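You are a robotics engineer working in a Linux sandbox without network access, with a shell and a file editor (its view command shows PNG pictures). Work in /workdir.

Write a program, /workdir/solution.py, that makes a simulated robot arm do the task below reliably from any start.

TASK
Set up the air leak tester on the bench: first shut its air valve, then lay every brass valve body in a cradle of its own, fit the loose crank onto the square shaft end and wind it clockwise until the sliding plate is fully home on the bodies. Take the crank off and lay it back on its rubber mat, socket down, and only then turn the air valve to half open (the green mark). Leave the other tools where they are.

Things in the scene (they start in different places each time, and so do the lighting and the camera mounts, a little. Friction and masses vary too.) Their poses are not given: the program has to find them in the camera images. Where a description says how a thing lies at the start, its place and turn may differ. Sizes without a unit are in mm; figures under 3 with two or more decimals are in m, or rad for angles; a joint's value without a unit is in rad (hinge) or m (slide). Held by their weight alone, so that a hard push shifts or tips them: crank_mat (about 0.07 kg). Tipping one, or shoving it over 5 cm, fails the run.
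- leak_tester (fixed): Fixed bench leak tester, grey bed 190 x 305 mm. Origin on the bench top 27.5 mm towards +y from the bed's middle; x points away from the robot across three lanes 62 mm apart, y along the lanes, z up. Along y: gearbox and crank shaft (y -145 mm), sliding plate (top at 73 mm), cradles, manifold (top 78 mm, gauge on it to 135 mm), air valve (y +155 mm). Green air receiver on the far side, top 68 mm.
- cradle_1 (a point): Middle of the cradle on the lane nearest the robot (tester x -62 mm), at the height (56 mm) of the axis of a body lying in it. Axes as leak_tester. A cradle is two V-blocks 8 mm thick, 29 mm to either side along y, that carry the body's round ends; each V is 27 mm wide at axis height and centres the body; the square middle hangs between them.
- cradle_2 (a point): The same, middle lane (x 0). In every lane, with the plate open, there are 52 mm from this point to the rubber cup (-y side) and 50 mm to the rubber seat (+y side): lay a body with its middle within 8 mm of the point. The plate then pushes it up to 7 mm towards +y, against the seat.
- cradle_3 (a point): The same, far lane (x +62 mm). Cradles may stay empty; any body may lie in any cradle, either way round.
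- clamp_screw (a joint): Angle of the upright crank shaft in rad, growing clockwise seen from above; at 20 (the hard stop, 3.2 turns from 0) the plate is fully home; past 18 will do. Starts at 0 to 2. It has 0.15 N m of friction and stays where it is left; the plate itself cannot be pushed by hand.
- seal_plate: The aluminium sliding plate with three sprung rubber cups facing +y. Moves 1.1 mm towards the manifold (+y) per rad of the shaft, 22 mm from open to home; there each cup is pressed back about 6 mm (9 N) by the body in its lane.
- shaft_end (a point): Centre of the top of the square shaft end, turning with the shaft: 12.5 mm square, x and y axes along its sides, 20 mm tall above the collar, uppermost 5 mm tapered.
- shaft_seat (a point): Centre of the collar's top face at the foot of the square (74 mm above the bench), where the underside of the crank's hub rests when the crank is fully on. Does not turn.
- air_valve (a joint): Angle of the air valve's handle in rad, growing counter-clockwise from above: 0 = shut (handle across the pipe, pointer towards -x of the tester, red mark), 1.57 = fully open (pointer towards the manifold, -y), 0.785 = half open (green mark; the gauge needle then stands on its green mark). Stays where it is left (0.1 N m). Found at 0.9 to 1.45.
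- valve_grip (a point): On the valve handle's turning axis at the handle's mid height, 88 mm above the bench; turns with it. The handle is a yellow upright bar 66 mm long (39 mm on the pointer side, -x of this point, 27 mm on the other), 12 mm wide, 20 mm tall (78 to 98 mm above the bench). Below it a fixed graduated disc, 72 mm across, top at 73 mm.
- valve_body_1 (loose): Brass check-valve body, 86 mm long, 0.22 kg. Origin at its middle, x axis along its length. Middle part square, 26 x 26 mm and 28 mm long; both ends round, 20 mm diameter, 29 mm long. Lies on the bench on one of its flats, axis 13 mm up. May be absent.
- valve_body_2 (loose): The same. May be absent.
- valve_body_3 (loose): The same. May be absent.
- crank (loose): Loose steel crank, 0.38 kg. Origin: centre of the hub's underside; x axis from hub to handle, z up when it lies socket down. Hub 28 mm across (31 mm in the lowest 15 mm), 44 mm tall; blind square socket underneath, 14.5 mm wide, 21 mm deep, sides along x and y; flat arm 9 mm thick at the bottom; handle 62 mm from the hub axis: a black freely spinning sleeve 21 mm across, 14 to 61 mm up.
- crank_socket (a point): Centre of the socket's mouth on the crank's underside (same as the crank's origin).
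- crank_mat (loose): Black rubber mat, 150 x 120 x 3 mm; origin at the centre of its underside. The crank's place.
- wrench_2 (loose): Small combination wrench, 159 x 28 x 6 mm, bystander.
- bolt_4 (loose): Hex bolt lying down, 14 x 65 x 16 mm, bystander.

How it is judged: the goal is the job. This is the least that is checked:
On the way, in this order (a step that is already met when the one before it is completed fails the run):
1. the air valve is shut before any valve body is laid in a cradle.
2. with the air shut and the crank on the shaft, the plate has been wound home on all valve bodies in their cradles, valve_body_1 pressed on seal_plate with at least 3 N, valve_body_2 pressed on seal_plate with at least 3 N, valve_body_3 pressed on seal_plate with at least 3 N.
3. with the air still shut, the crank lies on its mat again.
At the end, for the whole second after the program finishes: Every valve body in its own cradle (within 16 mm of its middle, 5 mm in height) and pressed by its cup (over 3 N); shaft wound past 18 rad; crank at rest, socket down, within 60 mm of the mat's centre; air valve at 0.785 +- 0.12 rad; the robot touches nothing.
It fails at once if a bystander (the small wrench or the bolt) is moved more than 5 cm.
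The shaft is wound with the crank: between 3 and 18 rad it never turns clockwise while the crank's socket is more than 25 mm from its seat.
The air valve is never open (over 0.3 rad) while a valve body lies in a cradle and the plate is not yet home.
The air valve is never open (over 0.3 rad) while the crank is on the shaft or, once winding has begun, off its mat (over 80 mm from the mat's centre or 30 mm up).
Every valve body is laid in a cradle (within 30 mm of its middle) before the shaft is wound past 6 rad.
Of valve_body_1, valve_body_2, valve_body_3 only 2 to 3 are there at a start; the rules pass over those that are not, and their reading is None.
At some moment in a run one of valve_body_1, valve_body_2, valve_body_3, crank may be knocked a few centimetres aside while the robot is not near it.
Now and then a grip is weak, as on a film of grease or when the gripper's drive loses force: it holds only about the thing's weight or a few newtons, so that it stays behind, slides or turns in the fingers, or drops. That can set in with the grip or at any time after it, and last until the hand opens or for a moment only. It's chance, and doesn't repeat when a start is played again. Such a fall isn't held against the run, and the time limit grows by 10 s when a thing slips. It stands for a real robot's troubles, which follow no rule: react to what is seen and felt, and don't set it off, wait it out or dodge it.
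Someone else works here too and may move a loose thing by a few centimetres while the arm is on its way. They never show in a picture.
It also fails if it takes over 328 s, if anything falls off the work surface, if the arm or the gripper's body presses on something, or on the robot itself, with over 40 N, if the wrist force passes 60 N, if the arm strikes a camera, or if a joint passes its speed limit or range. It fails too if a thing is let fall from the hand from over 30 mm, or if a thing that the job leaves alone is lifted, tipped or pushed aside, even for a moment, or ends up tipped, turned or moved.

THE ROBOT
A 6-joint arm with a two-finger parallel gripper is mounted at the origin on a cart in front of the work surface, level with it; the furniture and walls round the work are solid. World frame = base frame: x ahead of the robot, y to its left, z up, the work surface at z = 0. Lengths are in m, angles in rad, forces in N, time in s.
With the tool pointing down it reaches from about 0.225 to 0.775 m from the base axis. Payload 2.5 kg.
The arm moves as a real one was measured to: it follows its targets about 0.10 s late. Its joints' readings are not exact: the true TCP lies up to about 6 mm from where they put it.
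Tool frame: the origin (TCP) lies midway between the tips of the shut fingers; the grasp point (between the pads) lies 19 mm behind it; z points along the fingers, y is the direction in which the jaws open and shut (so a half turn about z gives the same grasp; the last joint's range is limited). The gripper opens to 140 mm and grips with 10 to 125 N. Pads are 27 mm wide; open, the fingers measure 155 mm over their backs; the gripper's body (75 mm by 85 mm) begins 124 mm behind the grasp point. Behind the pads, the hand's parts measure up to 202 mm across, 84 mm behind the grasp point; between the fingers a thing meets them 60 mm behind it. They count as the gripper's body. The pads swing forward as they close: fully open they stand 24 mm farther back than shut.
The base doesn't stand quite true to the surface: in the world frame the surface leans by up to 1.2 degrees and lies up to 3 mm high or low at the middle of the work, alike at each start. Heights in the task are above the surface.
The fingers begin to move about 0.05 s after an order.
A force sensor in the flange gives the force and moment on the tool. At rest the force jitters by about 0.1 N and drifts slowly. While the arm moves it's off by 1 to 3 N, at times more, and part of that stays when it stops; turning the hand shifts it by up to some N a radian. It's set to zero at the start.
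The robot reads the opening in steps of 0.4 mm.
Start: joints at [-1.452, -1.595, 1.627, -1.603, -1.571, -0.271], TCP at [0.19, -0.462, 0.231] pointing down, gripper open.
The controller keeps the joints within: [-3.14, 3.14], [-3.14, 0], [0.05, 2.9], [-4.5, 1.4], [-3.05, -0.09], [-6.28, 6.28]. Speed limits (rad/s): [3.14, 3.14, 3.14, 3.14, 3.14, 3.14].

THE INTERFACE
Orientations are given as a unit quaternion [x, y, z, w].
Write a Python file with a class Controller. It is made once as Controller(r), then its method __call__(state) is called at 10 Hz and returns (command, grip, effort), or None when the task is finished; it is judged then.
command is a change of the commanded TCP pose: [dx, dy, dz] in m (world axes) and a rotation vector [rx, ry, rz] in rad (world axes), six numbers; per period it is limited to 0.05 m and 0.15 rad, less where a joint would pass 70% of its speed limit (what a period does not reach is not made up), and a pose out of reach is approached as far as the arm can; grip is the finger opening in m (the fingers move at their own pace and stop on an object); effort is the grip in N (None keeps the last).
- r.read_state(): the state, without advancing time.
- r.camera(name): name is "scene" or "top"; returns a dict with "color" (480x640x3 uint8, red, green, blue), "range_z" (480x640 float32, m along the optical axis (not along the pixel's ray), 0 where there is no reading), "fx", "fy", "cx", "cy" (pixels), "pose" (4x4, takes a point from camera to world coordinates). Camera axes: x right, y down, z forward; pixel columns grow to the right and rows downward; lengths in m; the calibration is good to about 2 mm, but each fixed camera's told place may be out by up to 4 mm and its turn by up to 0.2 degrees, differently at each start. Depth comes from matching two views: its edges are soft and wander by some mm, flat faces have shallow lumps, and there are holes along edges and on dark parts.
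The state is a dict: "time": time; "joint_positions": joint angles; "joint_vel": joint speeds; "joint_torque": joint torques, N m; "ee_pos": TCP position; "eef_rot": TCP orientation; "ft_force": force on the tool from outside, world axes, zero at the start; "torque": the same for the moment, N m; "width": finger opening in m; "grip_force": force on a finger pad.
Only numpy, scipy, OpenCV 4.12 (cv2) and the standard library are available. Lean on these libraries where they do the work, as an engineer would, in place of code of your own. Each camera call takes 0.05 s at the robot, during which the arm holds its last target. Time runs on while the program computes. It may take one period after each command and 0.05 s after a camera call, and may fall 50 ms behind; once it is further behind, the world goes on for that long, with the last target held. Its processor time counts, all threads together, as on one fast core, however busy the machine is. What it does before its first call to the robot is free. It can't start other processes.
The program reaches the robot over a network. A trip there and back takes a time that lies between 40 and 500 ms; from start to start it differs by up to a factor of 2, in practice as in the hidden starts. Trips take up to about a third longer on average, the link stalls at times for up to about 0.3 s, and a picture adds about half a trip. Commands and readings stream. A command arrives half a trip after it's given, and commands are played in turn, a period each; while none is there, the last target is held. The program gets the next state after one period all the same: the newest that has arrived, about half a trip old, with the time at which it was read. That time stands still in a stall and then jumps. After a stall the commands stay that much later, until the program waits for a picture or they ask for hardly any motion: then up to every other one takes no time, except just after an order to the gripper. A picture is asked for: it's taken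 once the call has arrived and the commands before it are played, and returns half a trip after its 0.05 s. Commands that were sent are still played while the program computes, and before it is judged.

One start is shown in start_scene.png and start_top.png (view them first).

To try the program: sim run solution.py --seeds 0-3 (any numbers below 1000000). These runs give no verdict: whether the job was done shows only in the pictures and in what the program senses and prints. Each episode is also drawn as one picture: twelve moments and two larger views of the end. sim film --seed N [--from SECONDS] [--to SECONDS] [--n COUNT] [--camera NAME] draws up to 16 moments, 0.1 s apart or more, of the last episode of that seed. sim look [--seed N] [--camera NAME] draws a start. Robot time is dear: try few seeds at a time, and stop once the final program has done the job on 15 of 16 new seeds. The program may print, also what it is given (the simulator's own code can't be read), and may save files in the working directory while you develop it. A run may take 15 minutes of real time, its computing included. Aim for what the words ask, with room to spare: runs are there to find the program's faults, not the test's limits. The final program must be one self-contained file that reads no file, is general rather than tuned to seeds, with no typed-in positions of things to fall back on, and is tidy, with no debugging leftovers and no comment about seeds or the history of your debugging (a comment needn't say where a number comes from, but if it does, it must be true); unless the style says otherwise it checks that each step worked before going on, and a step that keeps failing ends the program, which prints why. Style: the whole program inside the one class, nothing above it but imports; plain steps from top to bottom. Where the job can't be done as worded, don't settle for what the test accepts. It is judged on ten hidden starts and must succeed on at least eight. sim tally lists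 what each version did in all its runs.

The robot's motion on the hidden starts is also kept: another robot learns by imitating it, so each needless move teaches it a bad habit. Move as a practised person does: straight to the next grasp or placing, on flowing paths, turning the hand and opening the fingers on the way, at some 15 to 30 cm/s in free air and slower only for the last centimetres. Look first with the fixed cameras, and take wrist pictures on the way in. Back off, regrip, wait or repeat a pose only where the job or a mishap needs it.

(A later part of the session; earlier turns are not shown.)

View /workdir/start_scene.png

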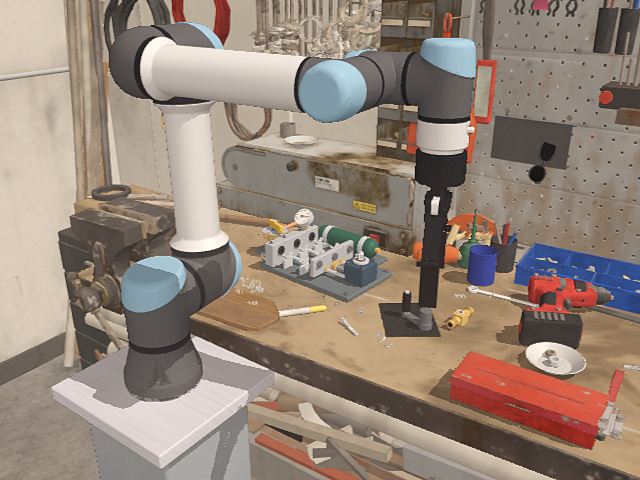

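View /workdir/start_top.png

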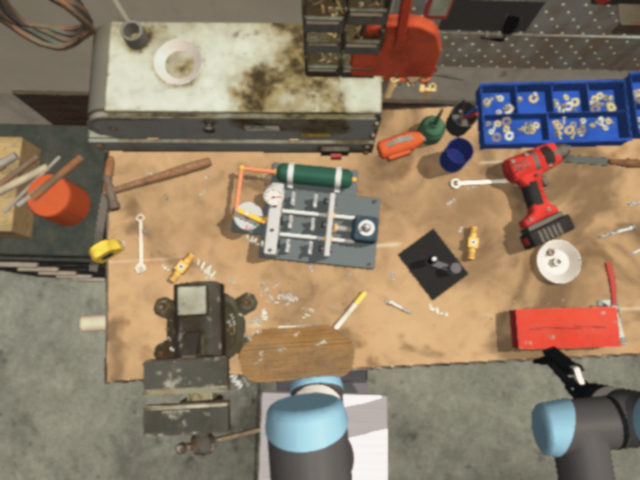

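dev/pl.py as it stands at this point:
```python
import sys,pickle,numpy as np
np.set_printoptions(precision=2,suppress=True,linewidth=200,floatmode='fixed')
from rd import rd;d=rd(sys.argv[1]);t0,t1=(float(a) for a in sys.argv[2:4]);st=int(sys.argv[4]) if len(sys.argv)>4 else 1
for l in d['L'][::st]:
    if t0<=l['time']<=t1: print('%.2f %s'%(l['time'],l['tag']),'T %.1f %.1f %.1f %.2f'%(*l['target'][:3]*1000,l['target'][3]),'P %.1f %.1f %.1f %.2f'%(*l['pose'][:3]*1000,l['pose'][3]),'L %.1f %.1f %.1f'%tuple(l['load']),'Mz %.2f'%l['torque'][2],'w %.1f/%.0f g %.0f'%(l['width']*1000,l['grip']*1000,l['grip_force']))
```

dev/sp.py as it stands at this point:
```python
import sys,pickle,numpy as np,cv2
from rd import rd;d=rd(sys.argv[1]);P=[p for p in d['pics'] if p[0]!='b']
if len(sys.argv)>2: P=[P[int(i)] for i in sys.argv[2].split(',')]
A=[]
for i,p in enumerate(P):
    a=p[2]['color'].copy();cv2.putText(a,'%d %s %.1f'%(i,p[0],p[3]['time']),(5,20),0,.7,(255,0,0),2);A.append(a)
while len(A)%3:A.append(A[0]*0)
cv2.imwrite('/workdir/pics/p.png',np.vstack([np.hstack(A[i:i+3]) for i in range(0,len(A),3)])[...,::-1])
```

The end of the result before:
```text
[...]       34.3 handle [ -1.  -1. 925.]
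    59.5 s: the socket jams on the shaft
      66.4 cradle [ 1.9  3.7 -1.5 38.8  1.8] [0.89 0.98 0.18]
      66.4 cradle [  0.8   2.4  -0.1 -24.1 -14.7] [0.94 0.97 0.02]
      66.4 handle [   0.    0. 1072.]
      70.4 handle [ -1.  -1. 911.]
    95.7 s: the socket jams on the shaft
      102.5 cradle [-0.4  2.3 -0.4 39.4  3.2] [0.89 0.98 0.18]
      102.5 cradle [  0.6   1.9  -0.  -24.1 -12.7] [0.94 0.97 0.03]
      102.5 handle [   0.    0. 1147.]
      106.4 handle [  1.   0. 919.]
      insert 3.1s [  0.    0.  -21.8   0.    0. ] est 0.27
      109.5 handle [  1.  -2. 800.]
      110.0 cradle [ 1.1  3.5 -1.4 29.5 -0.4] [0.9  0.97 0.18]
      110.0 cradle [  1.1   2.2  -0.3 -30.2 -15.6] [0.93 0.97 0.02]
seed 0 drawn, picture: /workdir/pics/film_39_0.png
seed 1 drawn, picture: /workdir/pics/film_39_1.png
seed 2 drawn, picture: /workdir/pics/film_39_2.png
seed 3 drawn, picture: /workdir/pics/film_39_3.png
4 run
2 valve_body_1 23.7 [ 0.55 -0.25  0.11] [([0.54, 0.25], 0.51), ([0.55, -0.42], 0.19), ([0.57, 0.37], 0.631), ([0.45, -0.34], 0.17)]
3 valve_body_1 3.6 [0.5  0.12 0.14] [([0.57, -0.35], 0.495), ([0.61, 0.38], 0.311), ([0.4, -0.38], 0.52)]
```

```bash
cd /workdir; python3 dev/pl.py 1 42.5 49 2; python3 dev/pl.py 1 49 68 12; echo; python3 dev/pl.py 3 34 40 4;python3 dev/pl.py 3 108 112 1; echo;  python3 dev/pl.py 2 50 54.2 2
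```

```bash
cd /workdir; python3 dev/pl.py 1 92 96.5 2; python3 dev/pl.py 3 18.5 20.4 1; python3 dev/sp.py 1 16,17,18,19,20,21
```

View /workdir/pics/p.png

```text
42.61 fit_crank/push_home/push_home T 563.0 -71.8 116.4 -0.75 P 562.5 -71.8 118.0 -0.75 L 0.0 0.0 0.0 Mz 0.05 w 24.9/0 g 49
43.01 fit_crank/push_home/push_home T 563.0 -71.8 115.3 -0.75 P 562.8 -71.7 116.9 -0.75 L 0.0 -0.2 0.4 Mz 0.03 w 24.9/0 g 49
43.20 fit_crank/push_home/push_home T 563.0 -71.8 113.8 -0.75 P 562.7 -71.7 115.4 -0.75 L -0.0 -0.2 0.3 Mz 0.03 w 24.9/0 g 49
43.41 fit_crank/push_home/push_home T 563.0 -71.8 112.1 -0.75 P 562.7 -71.7 113.7 -0.75 L -0.0 -0.1 0.4 Mz 0.05 w 24.9/0 g 49
43.60 fit_crank/push_home/push_home T 563.0 -71.8 110.7 -0.75 P 562.7 -71.7 112.3 -0.75 L -0.0 -0.1 0.1 Mz 0.04 w 24.9/0 g 49
43.81 fit_crank/push_home/push_home T 563.0 -71.8 109.2 -0.75 P 562.8 -71.7 110.8 -0.75 L 0.0 -0.1 0.3 Mz 0.04 w 24.9/0 g 49
44.00 fit_crank/push_home/push_home T 563.0 -71.8 109.2 -0.75 P 563.0 -71.9 109.8 -0.75 L -1.4 0.1 8.6 Mz 0.05 w 24.9/0 g 50
44.21 fit_crank/push_home/push_home T 563.0 -71.9 109.0 -0.85 P 563.1 -71.9 109.6 -0.75 L -1.7 0.1 9.3 Mz 0.05 w 24.9/0 g 50
44.40 fit_crank/push_home/push_home T 563.1 -71.9 108.8 -0.95 P 563.2 -71.9 109.4 -0.81 L -0.9 0.4 9.7 Mz 0.07 w 24.9/0 g 50
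44.61 fit_crank/push_home/push_home T 563.3 -72.0 109.0 -1.05 P 563.5 -72.1 109.6 -0.91 L -1.7 -0.1 14.3 Mz 0.05 w 24.9/0 g 50
44.80 fit_crank/push_home/push_home T 563.5 -72.2 109.2 -0.95 P 563.6 -72.2 109.8 -1.01 L -1.4 -0.2 14.5 Mz 0.03 w 24.9/0 g 50
45.01 fit_crank/push_home/push_home T 563.7 -72.2 109.3 -0.85 P 563.9 -72.2 109.9 -0.98 L -0.4 0.9 11.8 Mz 0.01 w 24.9/0 g 50
45.20 fit_crank/push_home/push_home T 564.0 -72.1 109.3 -0.75 P 564.1 -72.2 109.9 -0.89 L -0.2 1.5 11.7 Mz 0.02 w 24.9/0 g 50
45.41 fit_crank/push_home/push_home T 564.1 -72.0 109.3 -0.65 P 564.3 -72.0 109.9 -0.78 L -0.6 1.9 11.5 Mz 0.01 w 24.9/0 g 50
45.60 fit_crank/push_home/push_home T 564.3 -71.9 109.3 -0.55 P 564.4 -71.9 109.9 -0.69 L -0.9 2.1 11.4 Mz 0.02 w 24.9/0 g 50
45.81 fit_crank/push_home/push_home T 564.4 -71.7 109.2 -0.45 P 564.5 -71.7 109.8 -0.58 L -1.2 2.3 11.3 Mz 0.04 w 24.9/0 g 50
46.00 fit_crank/push_home/push_home T 564.5 -71.6 109.2 -0.35 P 564.6 -71.6 109.8 -0.49 L -1.8 2.3 11.6 Mz 0.04 w 24.9/0 g 50
46.21 fit_crank/push_home/push_home T 564.5 -71.4 109.1 -0.25 P 564.7 -71.5 109.7 -0.38 L -2.6 2.0 12.1 Mz 0.02 w 24.9/0 g 50
46.40 fit_crank/push_home/push_home T 564.5 -71.4 109.0 -0.15 P 564.6 -71.4 109.6 -0.29 L -3.6 1.0 11.8 Mz 0.05 w 24.9/0 g 50
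46.61 fit_crank/push_home/push_home T 564.4 -71.4 109.1 -0.05 P 564.6 -71.4 109.7 -0.18 L -4.1 2.0 14.7 Mz 0.05 w 24.9/0 g 50
46.80 fit_crank/push_home/push_home T 564.4 -71.2 109.1 0.05 P 564.6 -71.3 109.7 -0.09 L -4.2 2.3 14.9 Mz 0.06 w 24.9/0 g 50
47.01 fit_crank/push_home/push_home T 564.4 -71.1 109.2 -0.05 P 564.5 -71.1 109.8 0.02 L -4.3 2.1 15.0 Mz 0.07 w 24.9/0 g 50
47.21 fit_crank/push_home/push_home T 564.4 -71.2 109.2 -0.15 P 564.6 -71.3 109.8 -0.01 L -3.6 -0.3 13.5 Mz 0.10 w 24.9/0 g 50
47.40 fit_crank/push_home/push_home T 564.4 -71.5 109.2 -0.25 P 564.5 -71.5 109.8 -0.11 L -3.4 -1.3 12.9 Mz 0.12 w 24.9/0 g 50
47.61 fit_crank/push_home/push_home T 564.4 -71.7 109.2 -0.35 P 564.5 -71.7 109.8 -0.21 L -3.2 -1.0 11.8 Mz 0.10 w 24.9/0 g 50
47.81 fit_crank/push_home/push_home T 564.3 -71.9 109.1 -0.45 P 564.4 -71.9 109.7 -0.31 L -3.4 -1.0 12.1 Mz 0.08 w 24.9/0 g 50
48.00 fit_crank/push_home/push_home T 564.3 -72.0 109.1 -0.55 P 564.4 -72.0 109.7 -0.41 L -3.4 -0.5 13.2 Mz 0.09 w 24.9/0 g 50
48.21 fit_crank/push_home/push_home T 564.2 -72.1 109.1 -0.65 P 564.4 -72.2 109.7 -0.51 L -3.5 -0.2 12.4 Mz 0.09 w 24.9/0 g 50
48.40 fit_crank/push_home/push_home T 564.2 -72.2 109.1 -0.75 P 564.4 -72.3 109.7 -0.61 L -3.6 0.0 12.6 Mz 0.08 w 24.9/0 g 50
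48.60 fit_crank/push_home/push_home T 564.1 -72.4 109.0 -0.85 P 564.3 -72.4 109.6 -0.71 L -4.2 -0.3 13.2 Mz 0.07 w 24.9/0 g 50
48.81 fit_crank/push_home/push_home T 564.2 -72.4 109.1 -0.95 P 564.4 -72.4 109.7 -0.81 L -3.5 0.6 14.2 Mz 0.04 w 24.9/0 g 50
49.41 fit_crank/push_home/push_home T 564.4 -72.4 109.4 -1.25 P 564.6 -72.4 110.0 -1.11 L -2.6 1.1 12.8 Mz 0.02 w 24.9/0 g 50
50.60 fit_crank/push_home/push_home T 564.8 -72.5 109.5 -1.25 P 564.9 -72.5 110.1 -1.39 L -2.5 1.5 12.5 Mz -0.04 w 24.9/0 g 50
51.80 fit_crank/push_home/push_home T 565.1 -71.7 109.4 -0.65 P 565.2 -71.7 110.0 -0.79 L -3.0 2.5 12.9 Mz 0.03 w 24.9/0 g 50
53.00 fit_crank/push_home/push_home T 564.7 -70.9 109.2 -0.05 P 564.9 -71.0 109.8 -0.19 L -4.9 2.6 15.2 Mz 0.06 w 24.9/0 g 50
54.20 fit_crank/push_home/push_home T 564.4 -71.4 109.2 -0.75 P 564.6 -71.5 109.8 -0.15 L -3.3 0.6 12.6 Mz 0.09 w 24.9/0 g 50
55.40 fit_crank/push_home/push_home T 564.4 -71.5 109.2 -0.75 P 564.6 -71.5 109.8 -0.15 L -3.3 1.0 12.8 Mz 0.08 w 24.9/0 g 50
56.61 fit_crank/push_home/push_home T 564.4 -71.5 109.2 -0.75 P 564.6 -71.5 109.8 -0.15 L -3.4 1.0 12.9 Mz 0.09 w 24.9/0 g 50
57.81 fit_crank/push_home/push_home T 564.4 -71.4 109.2 -0.75 P 564.6 -71.5 109.8 -0.15 L -3.3 1.0 12.8 Mz 0.10 w 24.9/0 g 50
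59.00 fit_crank/push_home/push_home T 564.4 -71.4 109.2 -0.75 P 564.6 -71.5 109.8 -0.15 L -3.4 1.0 12.6 Mz 0.08 w 24.9/0 g 50
60.20 fit_crank/push_home/push_home T 564.4 -71.4 109.2 -0.75 P 564.6 -71.5 109.8 -0.15 L -3.3 1.0 12.7 Mz 0.10 w 24.9/0 g 50
61.41 fit_crank/push_home/push_home T 564.4 -71.4 109.2 -0.75 P 564.6 -71.5 109.8 -0.15 L -3.3 1.0 12.7 Mz 0.10 w 24.9/0 g 50
62.61 fit_crank/push_home/push_home T 564.4 -71.4 109.2 -0.75 P 564.6 -71.5 109.8 -0.15 L -3.3 1.0 12.7 Mz 0.09 w 24.9/0 g 50
63.80 fit_crank/push_home/push_home T 564.4 -71.4 109.2 -0.75 P 564.6 -71.5 109.8 -0.15 L -3.4 1.0 12.8 Mz 0.09 w 24.9/0 g 50
65.01 fit_crank/push_home/push_home T 564.4 -71.4 109.2 -0.75 P 564.6 -71.5 109.8 -0.15 L -3.3 1.0 12.8 Mz 0.09 w 24.9/0 g 50
66.21 fit_crank/push_home/push_home T 564.4 -71.4 109.2 -0.75 P 564.6 -71.5 109.8 -0.15 L -3.3 1.0 12.9 Mz 0.09 w 24.9/0 g 50
67.40 fit_crank/push_home/push_home T 564.4 -71.4 109.2 -0.75 P 564.6 -71.4 109.8 -0.15 L -3.3 1.0 12.6 Mz 0.08 w 24.9/0 g 50

34.17 fit_crank/carry_crank/settle T 566.6 -65.7 118.0 -3.39 P 565.9 -66.3 119.3 -3.38 L -0.1 0.1 -1.7 Mz 0.02 w 24.9/0 g 49
34.83 fit_crank/push_home/push_home T 566.6 -65.7 114.8 -3.39 P 566.3 -65.6 116.4 -3.39 L -0.1 0.0 -0.1 Mz 0.03 w 24.9/0 g 49
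35.24 fit_crank/push_home/push_home T 566.6 -65.7 112.3 -3.39 P 566.3 -65.6 113.9 -3.39 L -0.0 -0.0 -0.1 Mz 0.02 w 24.9/0 g 49
35.64 fit_crank/push_home/push_home T 566.6 -65.7 110.2 -3.39 P 566.3 -65.6 111.8 -3.39 L -0.0 -0.0 0.4 Mz 0.02 w 24.9/0 g 49
36.04 fit_crank/push_home/push_home T 566.4 -65.6 109.4 -3.44 P 566.5 -65.7 110.0 -3.38 L -2.8 0.9 10.6 Mz 0.03 w 24.9/0 g 50
36.44 fit_crank/push_home/push_home T 566.3 -65.7 109.2 -3.64 P 566.5 -65.8 109.8 -3.47 L -4.3 0.2 13.9 Mz 0.04 w 24.9/0 g 50
36.84 fit_crank/push_home/push_home T 566.2 -65.8 109.3 -3.54 P 566.4 -65.8 109.9 -3.67 L -4.4 0.9 14.2 Mz 0.04 w 24.9/0 g 50
37.23 fit_crank/push_home/push_home T 566.4 -65.6 109.3 -3.34 P 566.5 -65.6 109.9 -3.51 L -1.7 2.5 11.5 Mz 0.01 w 24.9/0 g 50
37.64 fit_crank/push_home/push_home T 566.6 -65.3 109.3 -3.14 P 566.7 -65.4 109.9 -3.30 L -1.8 1.9 11.4 Mz -0.00 w 24.9/0 g 50
38.04 fit_crank/push_home/push_home T 566.6 -65.1 109.2 -2.94 P 566.7 -65.1 109.8 -3.10 L -2.3 2.1 11.8 Mz 0.00 w 24.9/0 g 50
38.43 fit_crank/push_home/push_home T 566.8 -65.1 109.3 -2.74 P 567.0 -65.2 109.9 -2.91 L -2.2 0.5 13.0 Mz 0.00 w 24.9/0 g 50
38.83 fit_crank/push_home/push_home T 567.0 -65.2 109.4 -2.64 P 567.1 -65.2 110.0 -2.71 L -2.1 0.5 12.5 Mz -0.00 w 24.9/0 g 50
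39.24 fit_crank/push_home/push_home T 567.2 -65.4 109.5 -2.84 P 567.3 -65.5 110.1 -2.67 L -1.8 -1.2 11.3 Mz 0.03 w 24.9/0 g 50
39.65 fit_crank/push_home/push_home T 567.2 -65.9 109.5 -3.04 P 567.3 -65.9 110.1 -2.87 L -2.9 -1.5 11.3 Mz 0.04 w 24.9/0 g 50
108.08 fit_crank/push_home/push_home T 566.6 -65.7 108.6 -3.39 P 566.3 -65.5 110.2 -2.19 L 0.1 0.5 -0.2 Mz 0.01 w 24.6/0 g 51
108.18 fit_crank/push_home/push_home T 566.6 -65.7 108.0 -3.39 P 566.3 -65.6 109.6 -2.19 L 0.1 0.4 -0.0 Mz 0.02 w 24.6/0 g 51
108.29 fit_crank/push_home/push_home T 566.6 -65.7 107.5 -3.39 P 566.3 -65.6 109.1 -2.18 L 0.1 0.4 0.3 Mz 0.02 w 24.6/0 g 51
108.39 fit_crank/push_home/push_home T 566.6 -65.7 106.8 -3.39 P 566.3 -65.6 108.4 -2.19 L 0.1 0.4 0.5 Mz 0.02 w 24.6/0 g 51
108.48 fit_crank/push_home/push_home T 566.6 -65.7 106.3 -3.39 P 566.3 -65.6 107.9 -2.18 L 0.1 0.4 0.1 Mz 0.03 w 24.6/0 g 51
108.58 fit_crank/push_home/push_home T 566.6 -65.7 105.7 -3.39 P 566.3 -65.6 107.3 -2.19 L 0.1 0.4 0.0 Mz 0.01 w 24.6/0 g 51
108.64 fit_crank/push_home/push_home T 566.6 -65.7 105.1 -3.39 P 566.3 -65.6 107.0 -2.19 L 0.1 0.4 0.3 Mz 0.01 w 24.6/0 g 51
108.64 fit_crank/push_home/push_home T 566.6 -65.7 103.3 -3.39 P 566.3 -65.6 107.0 -2.19 L 0.1 0.4 0.3 Mz 0.01 w 24.6/0 g 51
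108.88 fit_crank/push_home/push_home T 566.6 -65.7 101.0 -3.39 P 566.3 -65.6 106.0 -2.19 L 0.1 0.4 0.1 Mz 0.01 w 24.6/0 g 51
108.99 fit_crank/push_home/push_home T 566.6 -65.7 98.6 -3.39 P 566.3 -65.6 105.8 -2.19 L 0.1 0.4 0.1 Mz 0.01 w 24.6/0 g 51
109.09 fit_crank/push_home/push_home T 566.6 -65.7 96.8 -3.39 P 566.3 -65.6 105.3 -2.19 L 0.1 0.4 0.4 Mz 0.01 w 24.6/0 g 51
109.18 fit_crank/push_home/push_home T 566.6 -65.7 96.2 -3.39 P 566.4 -65.6 104.4 -2.19 L 0.1 0.4 0.4 Mz 0.03 w 24.6/0 g 51
109.28 fit_crank/push_home/push_home T 566.6 -65.7 96.2 -3.39 P 566.4 -65.6 102.7 -2.19 L 0.2 0.3 -0.0 Mz 0.01 w 24.6/0 g 51
109.38 fit_crank/push_home/push_home T 566.6 -65.7 96.2 -3.39 P 566.3 -65.6 100.5 -2.19 L 0.1 0.4 0.2 Mz 0.01 w 24.6/0 g 51
109.47 fit_crank/release T 566.6 -65.7 96.2 -3.39 P 566.3 -65.7 98.3 -2.19 L -2.0 -0.1 9.3 Mz 0.02 w 24.6/44 g 52
109.89 fit_crank/release T 566.6 -65.7 96.2 -3.39 P 566.6 -65.9 97.9 -2.18 L -13.5 2.5 30.8 Mz 0.06 w 24.6/44 g 54
109.99 wind/reach_crank/move T 569.8 -66.5 96.1 -3.39 P 566.6 -65.9 97.8 -2.18 L -7.5 1.4 15.6 Mz 0.04 w 26.8/44 g 16
110.10 wind/reach_crank/move T 578.5 -68.7 96.0 -3.39 P 566.6 -65.7 96.4 -2.19 L 0.1 -0.1 3.3 Mz 0.00 w 43.8/44 g 0
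110.20 wind/reach_crank/move T 591.9 -72.0 95.7 -3.39 P 566.8 -65.7 96.2 -2.19 L -0.0 0.0 3.5 Mz 0.03 w 43.8/44 g 0
110.28 wind/reach_crank/move T 603.5 -74.9 95.5 -3.39 P 568.9 -66.2 96.2 -2.19 L -0.2 0.1 3.5 Mz 0.00 w 43.8/44 g 0

50.05 wind/wind T 473.8 -166.4 95.0 0.07 P 472.9 -173.5 95.2 0.07 L -0.3 -7.7 -1.2 Mz 0.02 w 19.3/0 g 20
50.25 wind/wind/move T 473.9 -168.5 95.0 0.07 P 473.2 -170.8 95.3 0.07 L -2.3 -10.3 -0.4 Mz 0.02 w 19.3/0 g 20
50.45 wind/wind/move T 473.8 -181.9 95.0 0.07 P 473.4 -168.0 95.3 0.07 L -3.4 -12.8 -0.0 Mz 0.02 w 19.3/0 g 20
50.65 wind/wind/release T 473.8 -184.5 95.0 0.07 P 473.3 -170.6 95.1 0.07 L -6.9 -2.4 3.6 Mz -0.01 w 19.3/50 g 20
50.85 pick_crank/reach_crank/move T 477.1 -184.0 95.0 0.08 P 473.5 -181.9 95.1 0.07 L -2.3 -0.2 1.9 Mz -0.01 w 19.3/50 g 20
51.05 pick_crank/reach_crank/move T 499.9 -180.7 95.0 0.10 P 473.7 -184.5 95.0 0.07 L 0.0 -0.1 0.3 Mz -0.02 w 49.5/50 g 0
51.25 pick_crank/reach_crank/move T 521.1 -177.6 95.0 0.13 P 479.0 -183.8 95.0 0.08 L -0.2 -0.0 -0.5 Mz -0.01 w 49.9/50 g 0
51.45 pick_crank/reach_crank/move T 533.3 -175.8 95.0 0.14 P 501.0 -180.6 95.1 0.11 L 0.1 -0.0 0.4 Mz 0.00 w 49.9/50 g 0
51.65 pick_crank/settle T 535.8 -175.4 95.0 0.15 P 521.5 -177.5 95.0 0.13 L 0.1 -0.0 0.3 Mz -0.01 w 49.9/50 g 0
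51.85 pick_crank/settle T 535.8 -175.4 95.0 0.15 P 533.2 -175.8 95.0 0.14 L 0.2 -0.0 -0.0 Mz -0.00 w 49.9/50 g 0
52.05 pick_crank/close T 535.8 -175.4 95.0 0.15 P 535.8 -175.4 95.0 0.15 L -0.1 -0.0 -0.2 Mz -0.00 w 49.9/0 g 0
52.25 pick_crank/close T 535.8 -175.4 95.0 0.15 P 535.9 -175.5 95.3 0.15 L -1.2 0.6 4.1 Mz -0.01 w 24.9/0 g 50
52.45 pick_crank T 535.9 -175.4 97.8 0.15 P 535.9 -175.5 95.3 0.15 L -1.0 0.7 -1.0 Mz -0.02 w 25.7/0 g 38
52.65 pick_crank T 535.9 -175.4 104.9 0.15 P 535.7 -175.4 95.9 0.15 L -0.5 -0.1 -2.1 Mz -0.02 w 26.8/0 g 19
52.85 pick_crank T 535.9 -175.4 113.0 0.15 P 535.7 -175.4 101.1 0.15 L -0.3 0.1 -2.4 Mz -0.00 w 26.8/0 g 17
53.05 pick_crank T 535.9 -175.4 118.3 0.15 P 535.8 -175.4 108.8 0.15 L -0.2 -0.0 -2.9 Mz -0.01 w 26.1/0 g 17
53.25 carry_crank/travel/move T 533.9 -178.0 122.1 0.15 P 535.8 -175.4 115.7 0.15 L 0.1 0.1 -2.1 Mz -0.00 w 24.9/0 g 18
53.45 free_hand/release T 533.9 -178.0 122.1 0.15 P 535.7 -175.6 119.7 0.15 L -0.2 0.1 -1.6 Mz 0.00 w 0.0/36 g 0
53.65 free_hand/move T 533.9 -178.0 136.6 0.15 P 534.0 -178.0 122.0 0.15 L -0.2 -0.0 -0.8 Mz -0.01 w 30.6/36 g 0
53.85 free_hand/move T 533.9 -178.0 156.0 0.15 P 533.7 -177.9 126.7 0.15 L -0.2 -0.0 -2.2 Mz -0.01 w 35.9/36 g 0
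54.05 free_hand/move T 533.9 -178.0 165.0 0.15 P 534.0 -178.1 146.7 0.15 L -0.2 -0.0 0.1 Mz -0.01 w 35.9/36 g 0
```

```text
92.11 pick_crank/reach_crank/move T 547.9 -40.5 95.0 -1.16 P 536.1 -16.8 95.0 -0.59 L -0.0 0.0 -0.3 Mz 0.08 w 49.9/50 g 0
92.30 pick_crank/reach_crank/move T 557.4 -59.7 95.0 -1.13 P 539.3 -23.1 95.1 -0.58 L -0.1 0.1 0.0 Mz 0.06 w 49.9/50 g 0
92.49 pick_crank/reach_crank/move T 562.9 -70.8 95.0 -1.11 P 549.4 -43.3 95.0 -0.55 L 0.1 -0.1 -0.9 Mz 0.07 w 49.9/50 g 0
92.71 pick_crank/settle T 564.1 -73.1 95.0 -1.11 P 558.7 -62.4 95.0 -0.53 L 0.1 -0.1 -0.3 Mz 0.07 w 49.9/50 g 0
92.91 pick_crank/settle T 564.1 -73.1 95.0 -1.11 P 563.3 -71.7 95.0 -0.51 L 0.1 -0.2 0.0 Mz 0.07 w 49.9/50 g 0
93.11 pick_crank/close T 564.1 -73.1 95.0 -1.11 P 564.0 -73.1 95.0 -0.51 L -0.0 0.1 0.3 Mz 0.05 w 49.9/0 g 0
93.31 pick_crank/close T 564.1 -73.1 95.0 -1.11 P 564.0 -73.1 95.0 -0.51 L -0.1 0.1 0.3 Mz 0.07 w 31.8/0 g 0
93.51 pick_crank T 564.1 -73.0 95.7 -1.11 P 564.2 -72.9 95.3 -0.51 L -0.2 1.6 1.4 Mz 0.07 w 24.9/0 g 50
93.70 pick_crank T 564.2 -72.9 101.0 -1.11 P 564.2 -72.9 95.3 -0.51 L -0.7 1.7 3.8 Mz 0.07 w 24.9/0 g 50
93.91 pick_crank T 564.0 -72.8 109.1 -1.11 P 563.8 -72.7 96.4 -0.51 L -0.4 0.9 -3.7 Mz 0.07 w 24.9/0 g 49
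94.10 pick_crank T 563.9 -72.6 116.2 -1.11 P 563.8 -72.6 102.1 -0.51 L -0.1 1.2 -3.4 Mz 0.06 w 24.6/0 g 49
94.30 pick_crank T 563.7 -72.4 119.0 -1.11 P 563.6 -72.4 110.0 -0.51 L -0.2 1.3 -4.8 Mz 0.07 w 23.8/0 g 50
94.50 carry_crank/travel/move T 559.2 -82.6 130.7 -1.11 P 563.6 -72.4 116.4 -0.51 L -0.4 0.8 -4.3 Mz 0.06 w 23.8/0 g 50
94.71 carry_crank/travel/move T 541.5 -122.5 133.1 -1.11 P 562.9 -73.1 120.5 -0.51 L 1.9 4.5 -5.7 Mz 0.09 w 23.8/0 g 50
94.91 carry_crank/travel/move T 519.8 -171.4 117.9 -1.10 P 555.7 -90.4 131.4 -0.51 L 0.2 0.5 -4.2 Mz 0.08 w 23.8/0 g 50
95.10 carry_crank/travel/move T 498.7 -218.9 97.3 -1.10 P 537.6 -131.7 130.5 -0.51 L 0.2 -0.0 -3.9 Mz 0.08 w 23.8/0 g 50
95.31 carry_crank/travel/move T 477.8 -265.8 76.9 -1.10 P 515.2 -181.9 113.0 -0.50 L 0.1 -0.1 -4.5 Mz 0.09 w 23.8/0 g 50
95.51 carry_crank/travel/move T 463.6 -297.8 62.9 -1.09 P 494.1 -229.3 92.3 -0.50 L 0.1 -0.1 -5.1 Mz 0.07 w 23.8/0 g 50
95.70 carry_crank/travel/move T 455.8 -315.4 55.1 -1.09 P 475.0 -272.0 73.8 -0.50 L -0.0 -0.3 -4.5 Mz 0.09 w 23.8/0 g 50
95.90 carry_crank/travel/move T 452.0 -324.0 51.0 -1.09 P 461.9 -301.0 61.0 -0.49 L 0.1 -0.3 -4.7 Mz 0.08 w 23.8/0 g 50
96.10 lay_crank/carry_crank/settle T 452.0 -324.0 51.0 -1.09 P 454.8 -316.9 53.8 -0.49 L 0.1 -0.2 -3.9 Mz 0.07 w 23.8/0 g 50
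96.30 lay_crank/carry_crank/settle T 452.0 -324.0 51.0 -1.09 P 451.8 -323.5 50.7 -0.49 L -0.0 -0.2 -4.1 Mz 0.07 w 23.8/0 g 50
18.52 pick_body/close T 569.8 -353.9 8.0 -2.19 P 569.7 -353.8 19.8 -2.19 L 0.1 -0.0 2.4 Mz 0.02 w 100.2/0 g 0
18.62 pick_body/close T 569.8 -353.9 8.0 -2.19 P 569.7 -353.8 13.0 -2.19 L 0.1 0.1 2.2 Mz 0.00 w 100.2/0 g 0
18.73 pick_body/close T 569.8 -353.9 8.0 -2.19 P 569.6 -353.8 9.1 -2.19 L 0.1 -0.0 1.6 Mz 0.00 w 99.0/0 g 0
18.82 pick_body/close T 569.8 -353.9 8.0 -2.19 P 569.7 -353.8 8.0 -2.19 L 0.1 -0.0 2.1 Mz 0.02 w 75.6/0 g 0
18.93 pick_body/close T 569.8 -353.9 8.0 -2.19 P 569.7 -353.8 8.0 -2.19 L 0.1 -0.0 2.4 Mz 0.02 w 50.7/0 g 0
19.02 pick_body/close T 569.8 -353.9 8.0 -2.19 P 569.7 -353.8 8.0 -2.19 L 1.6 -2.3 3.6 Mz -0.09 w 25.7/0 g 5
19.12 lay_body/travel/move T 569.7 -353.2 13.5 -2.19 P 569.8 -353.9 8.1 -2.19 L 0.1 -0.0 3.8 Mz 0.01 w 24.9/0 g 20
19.23 lay_body/travel/move T 569.7 -350.2 25.3 -2.19 P 569.8 -353.9 8.1 -2.19 L 0.0 -0.0 3.5 Mz 0.02 w 24.9/0 g 20
19.32 lay_body/travel/move T 569.5 -337.3 38.1 -2.17 P 569.7 -353.8 8.3 -2.19 L 0.1 -0.0 -0.5 Mz 0.01 w 24.9/0 g 20
19.43 lay_body/travel/move T 569.1 -314.3 47.3 -2.14 P 569.4 -353.0 11.9 -2.19 L 0.1 -0.2 -1.3 Mz 0.01 w 24.9/0 g 20
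19.51 lay_body/travel/move T 568.6 -289.2 56.1 -2.10 P 569.4 -351.3 19.5 -2.19 L 0.3 -0.4 -0.9 Mz 0.01 w 24.9/0 g 20
19.62 lay_body/travel/move T 568.2 -264.1 64.8 -2.06 P 569.3 -342.7 31.8 -2.18 L 0.1 -0.8 -0.1 Mz 0.01 w 24.9/0 g 20
19.73 lay_body/travel/move T 567.7 -239.1 73.6 -2.03 P 569.2 -322.8 43.3 -2.15 L 0.1 -0.4 0.6 Mz 0.02 w 24.9/0 g 20
19.82 lay_body/travel/move T 567.3 -214.0 82.4 -1.99 P 568.8 -298.8 52.4 -2.11 L 0.1 -0.1 -0.3 Mz 0.02 w 24.9/0 g 20
19.93 lay_body/travel/move T 566.8 -188.9 91.2 -1.96 P 568.4 -273.8 61.3 -2.08 L 0.1 -0.0 0.3 Mz 0.00 w 24.9/0 g 20
20.02 lay_body/travel/move T 566.4 -163.8 99.9 -1.92 P 568.0 -248.7 70.1 -2.04 L 0.1 0.0 1.0 Mz -0.00 w 24.6/0 g 18
20.12 free_hand/release T 566.4 -163.8 99.9 -1.92 P 567.7 -223.7 79.0 -2.01 L 0.0 0.0 1.2 Mz 0.02 w 0.4/36 g 0
20.23 free_hand/release T 566.4 -163.8 99.9 -1.92 P 567.3 -198.6 87.8 -1.97 L -0.0 0.0 1.6 Mz 0.02 w 0.0/36 g 0
20.32 free_hand/move T 566.4 -163.8 103.5 -1.92 P 566.9 -174.2 96.4 -1.93 L 0.0 1.5 2.7 Mz 0.01 w 0.0/36 g 0
```

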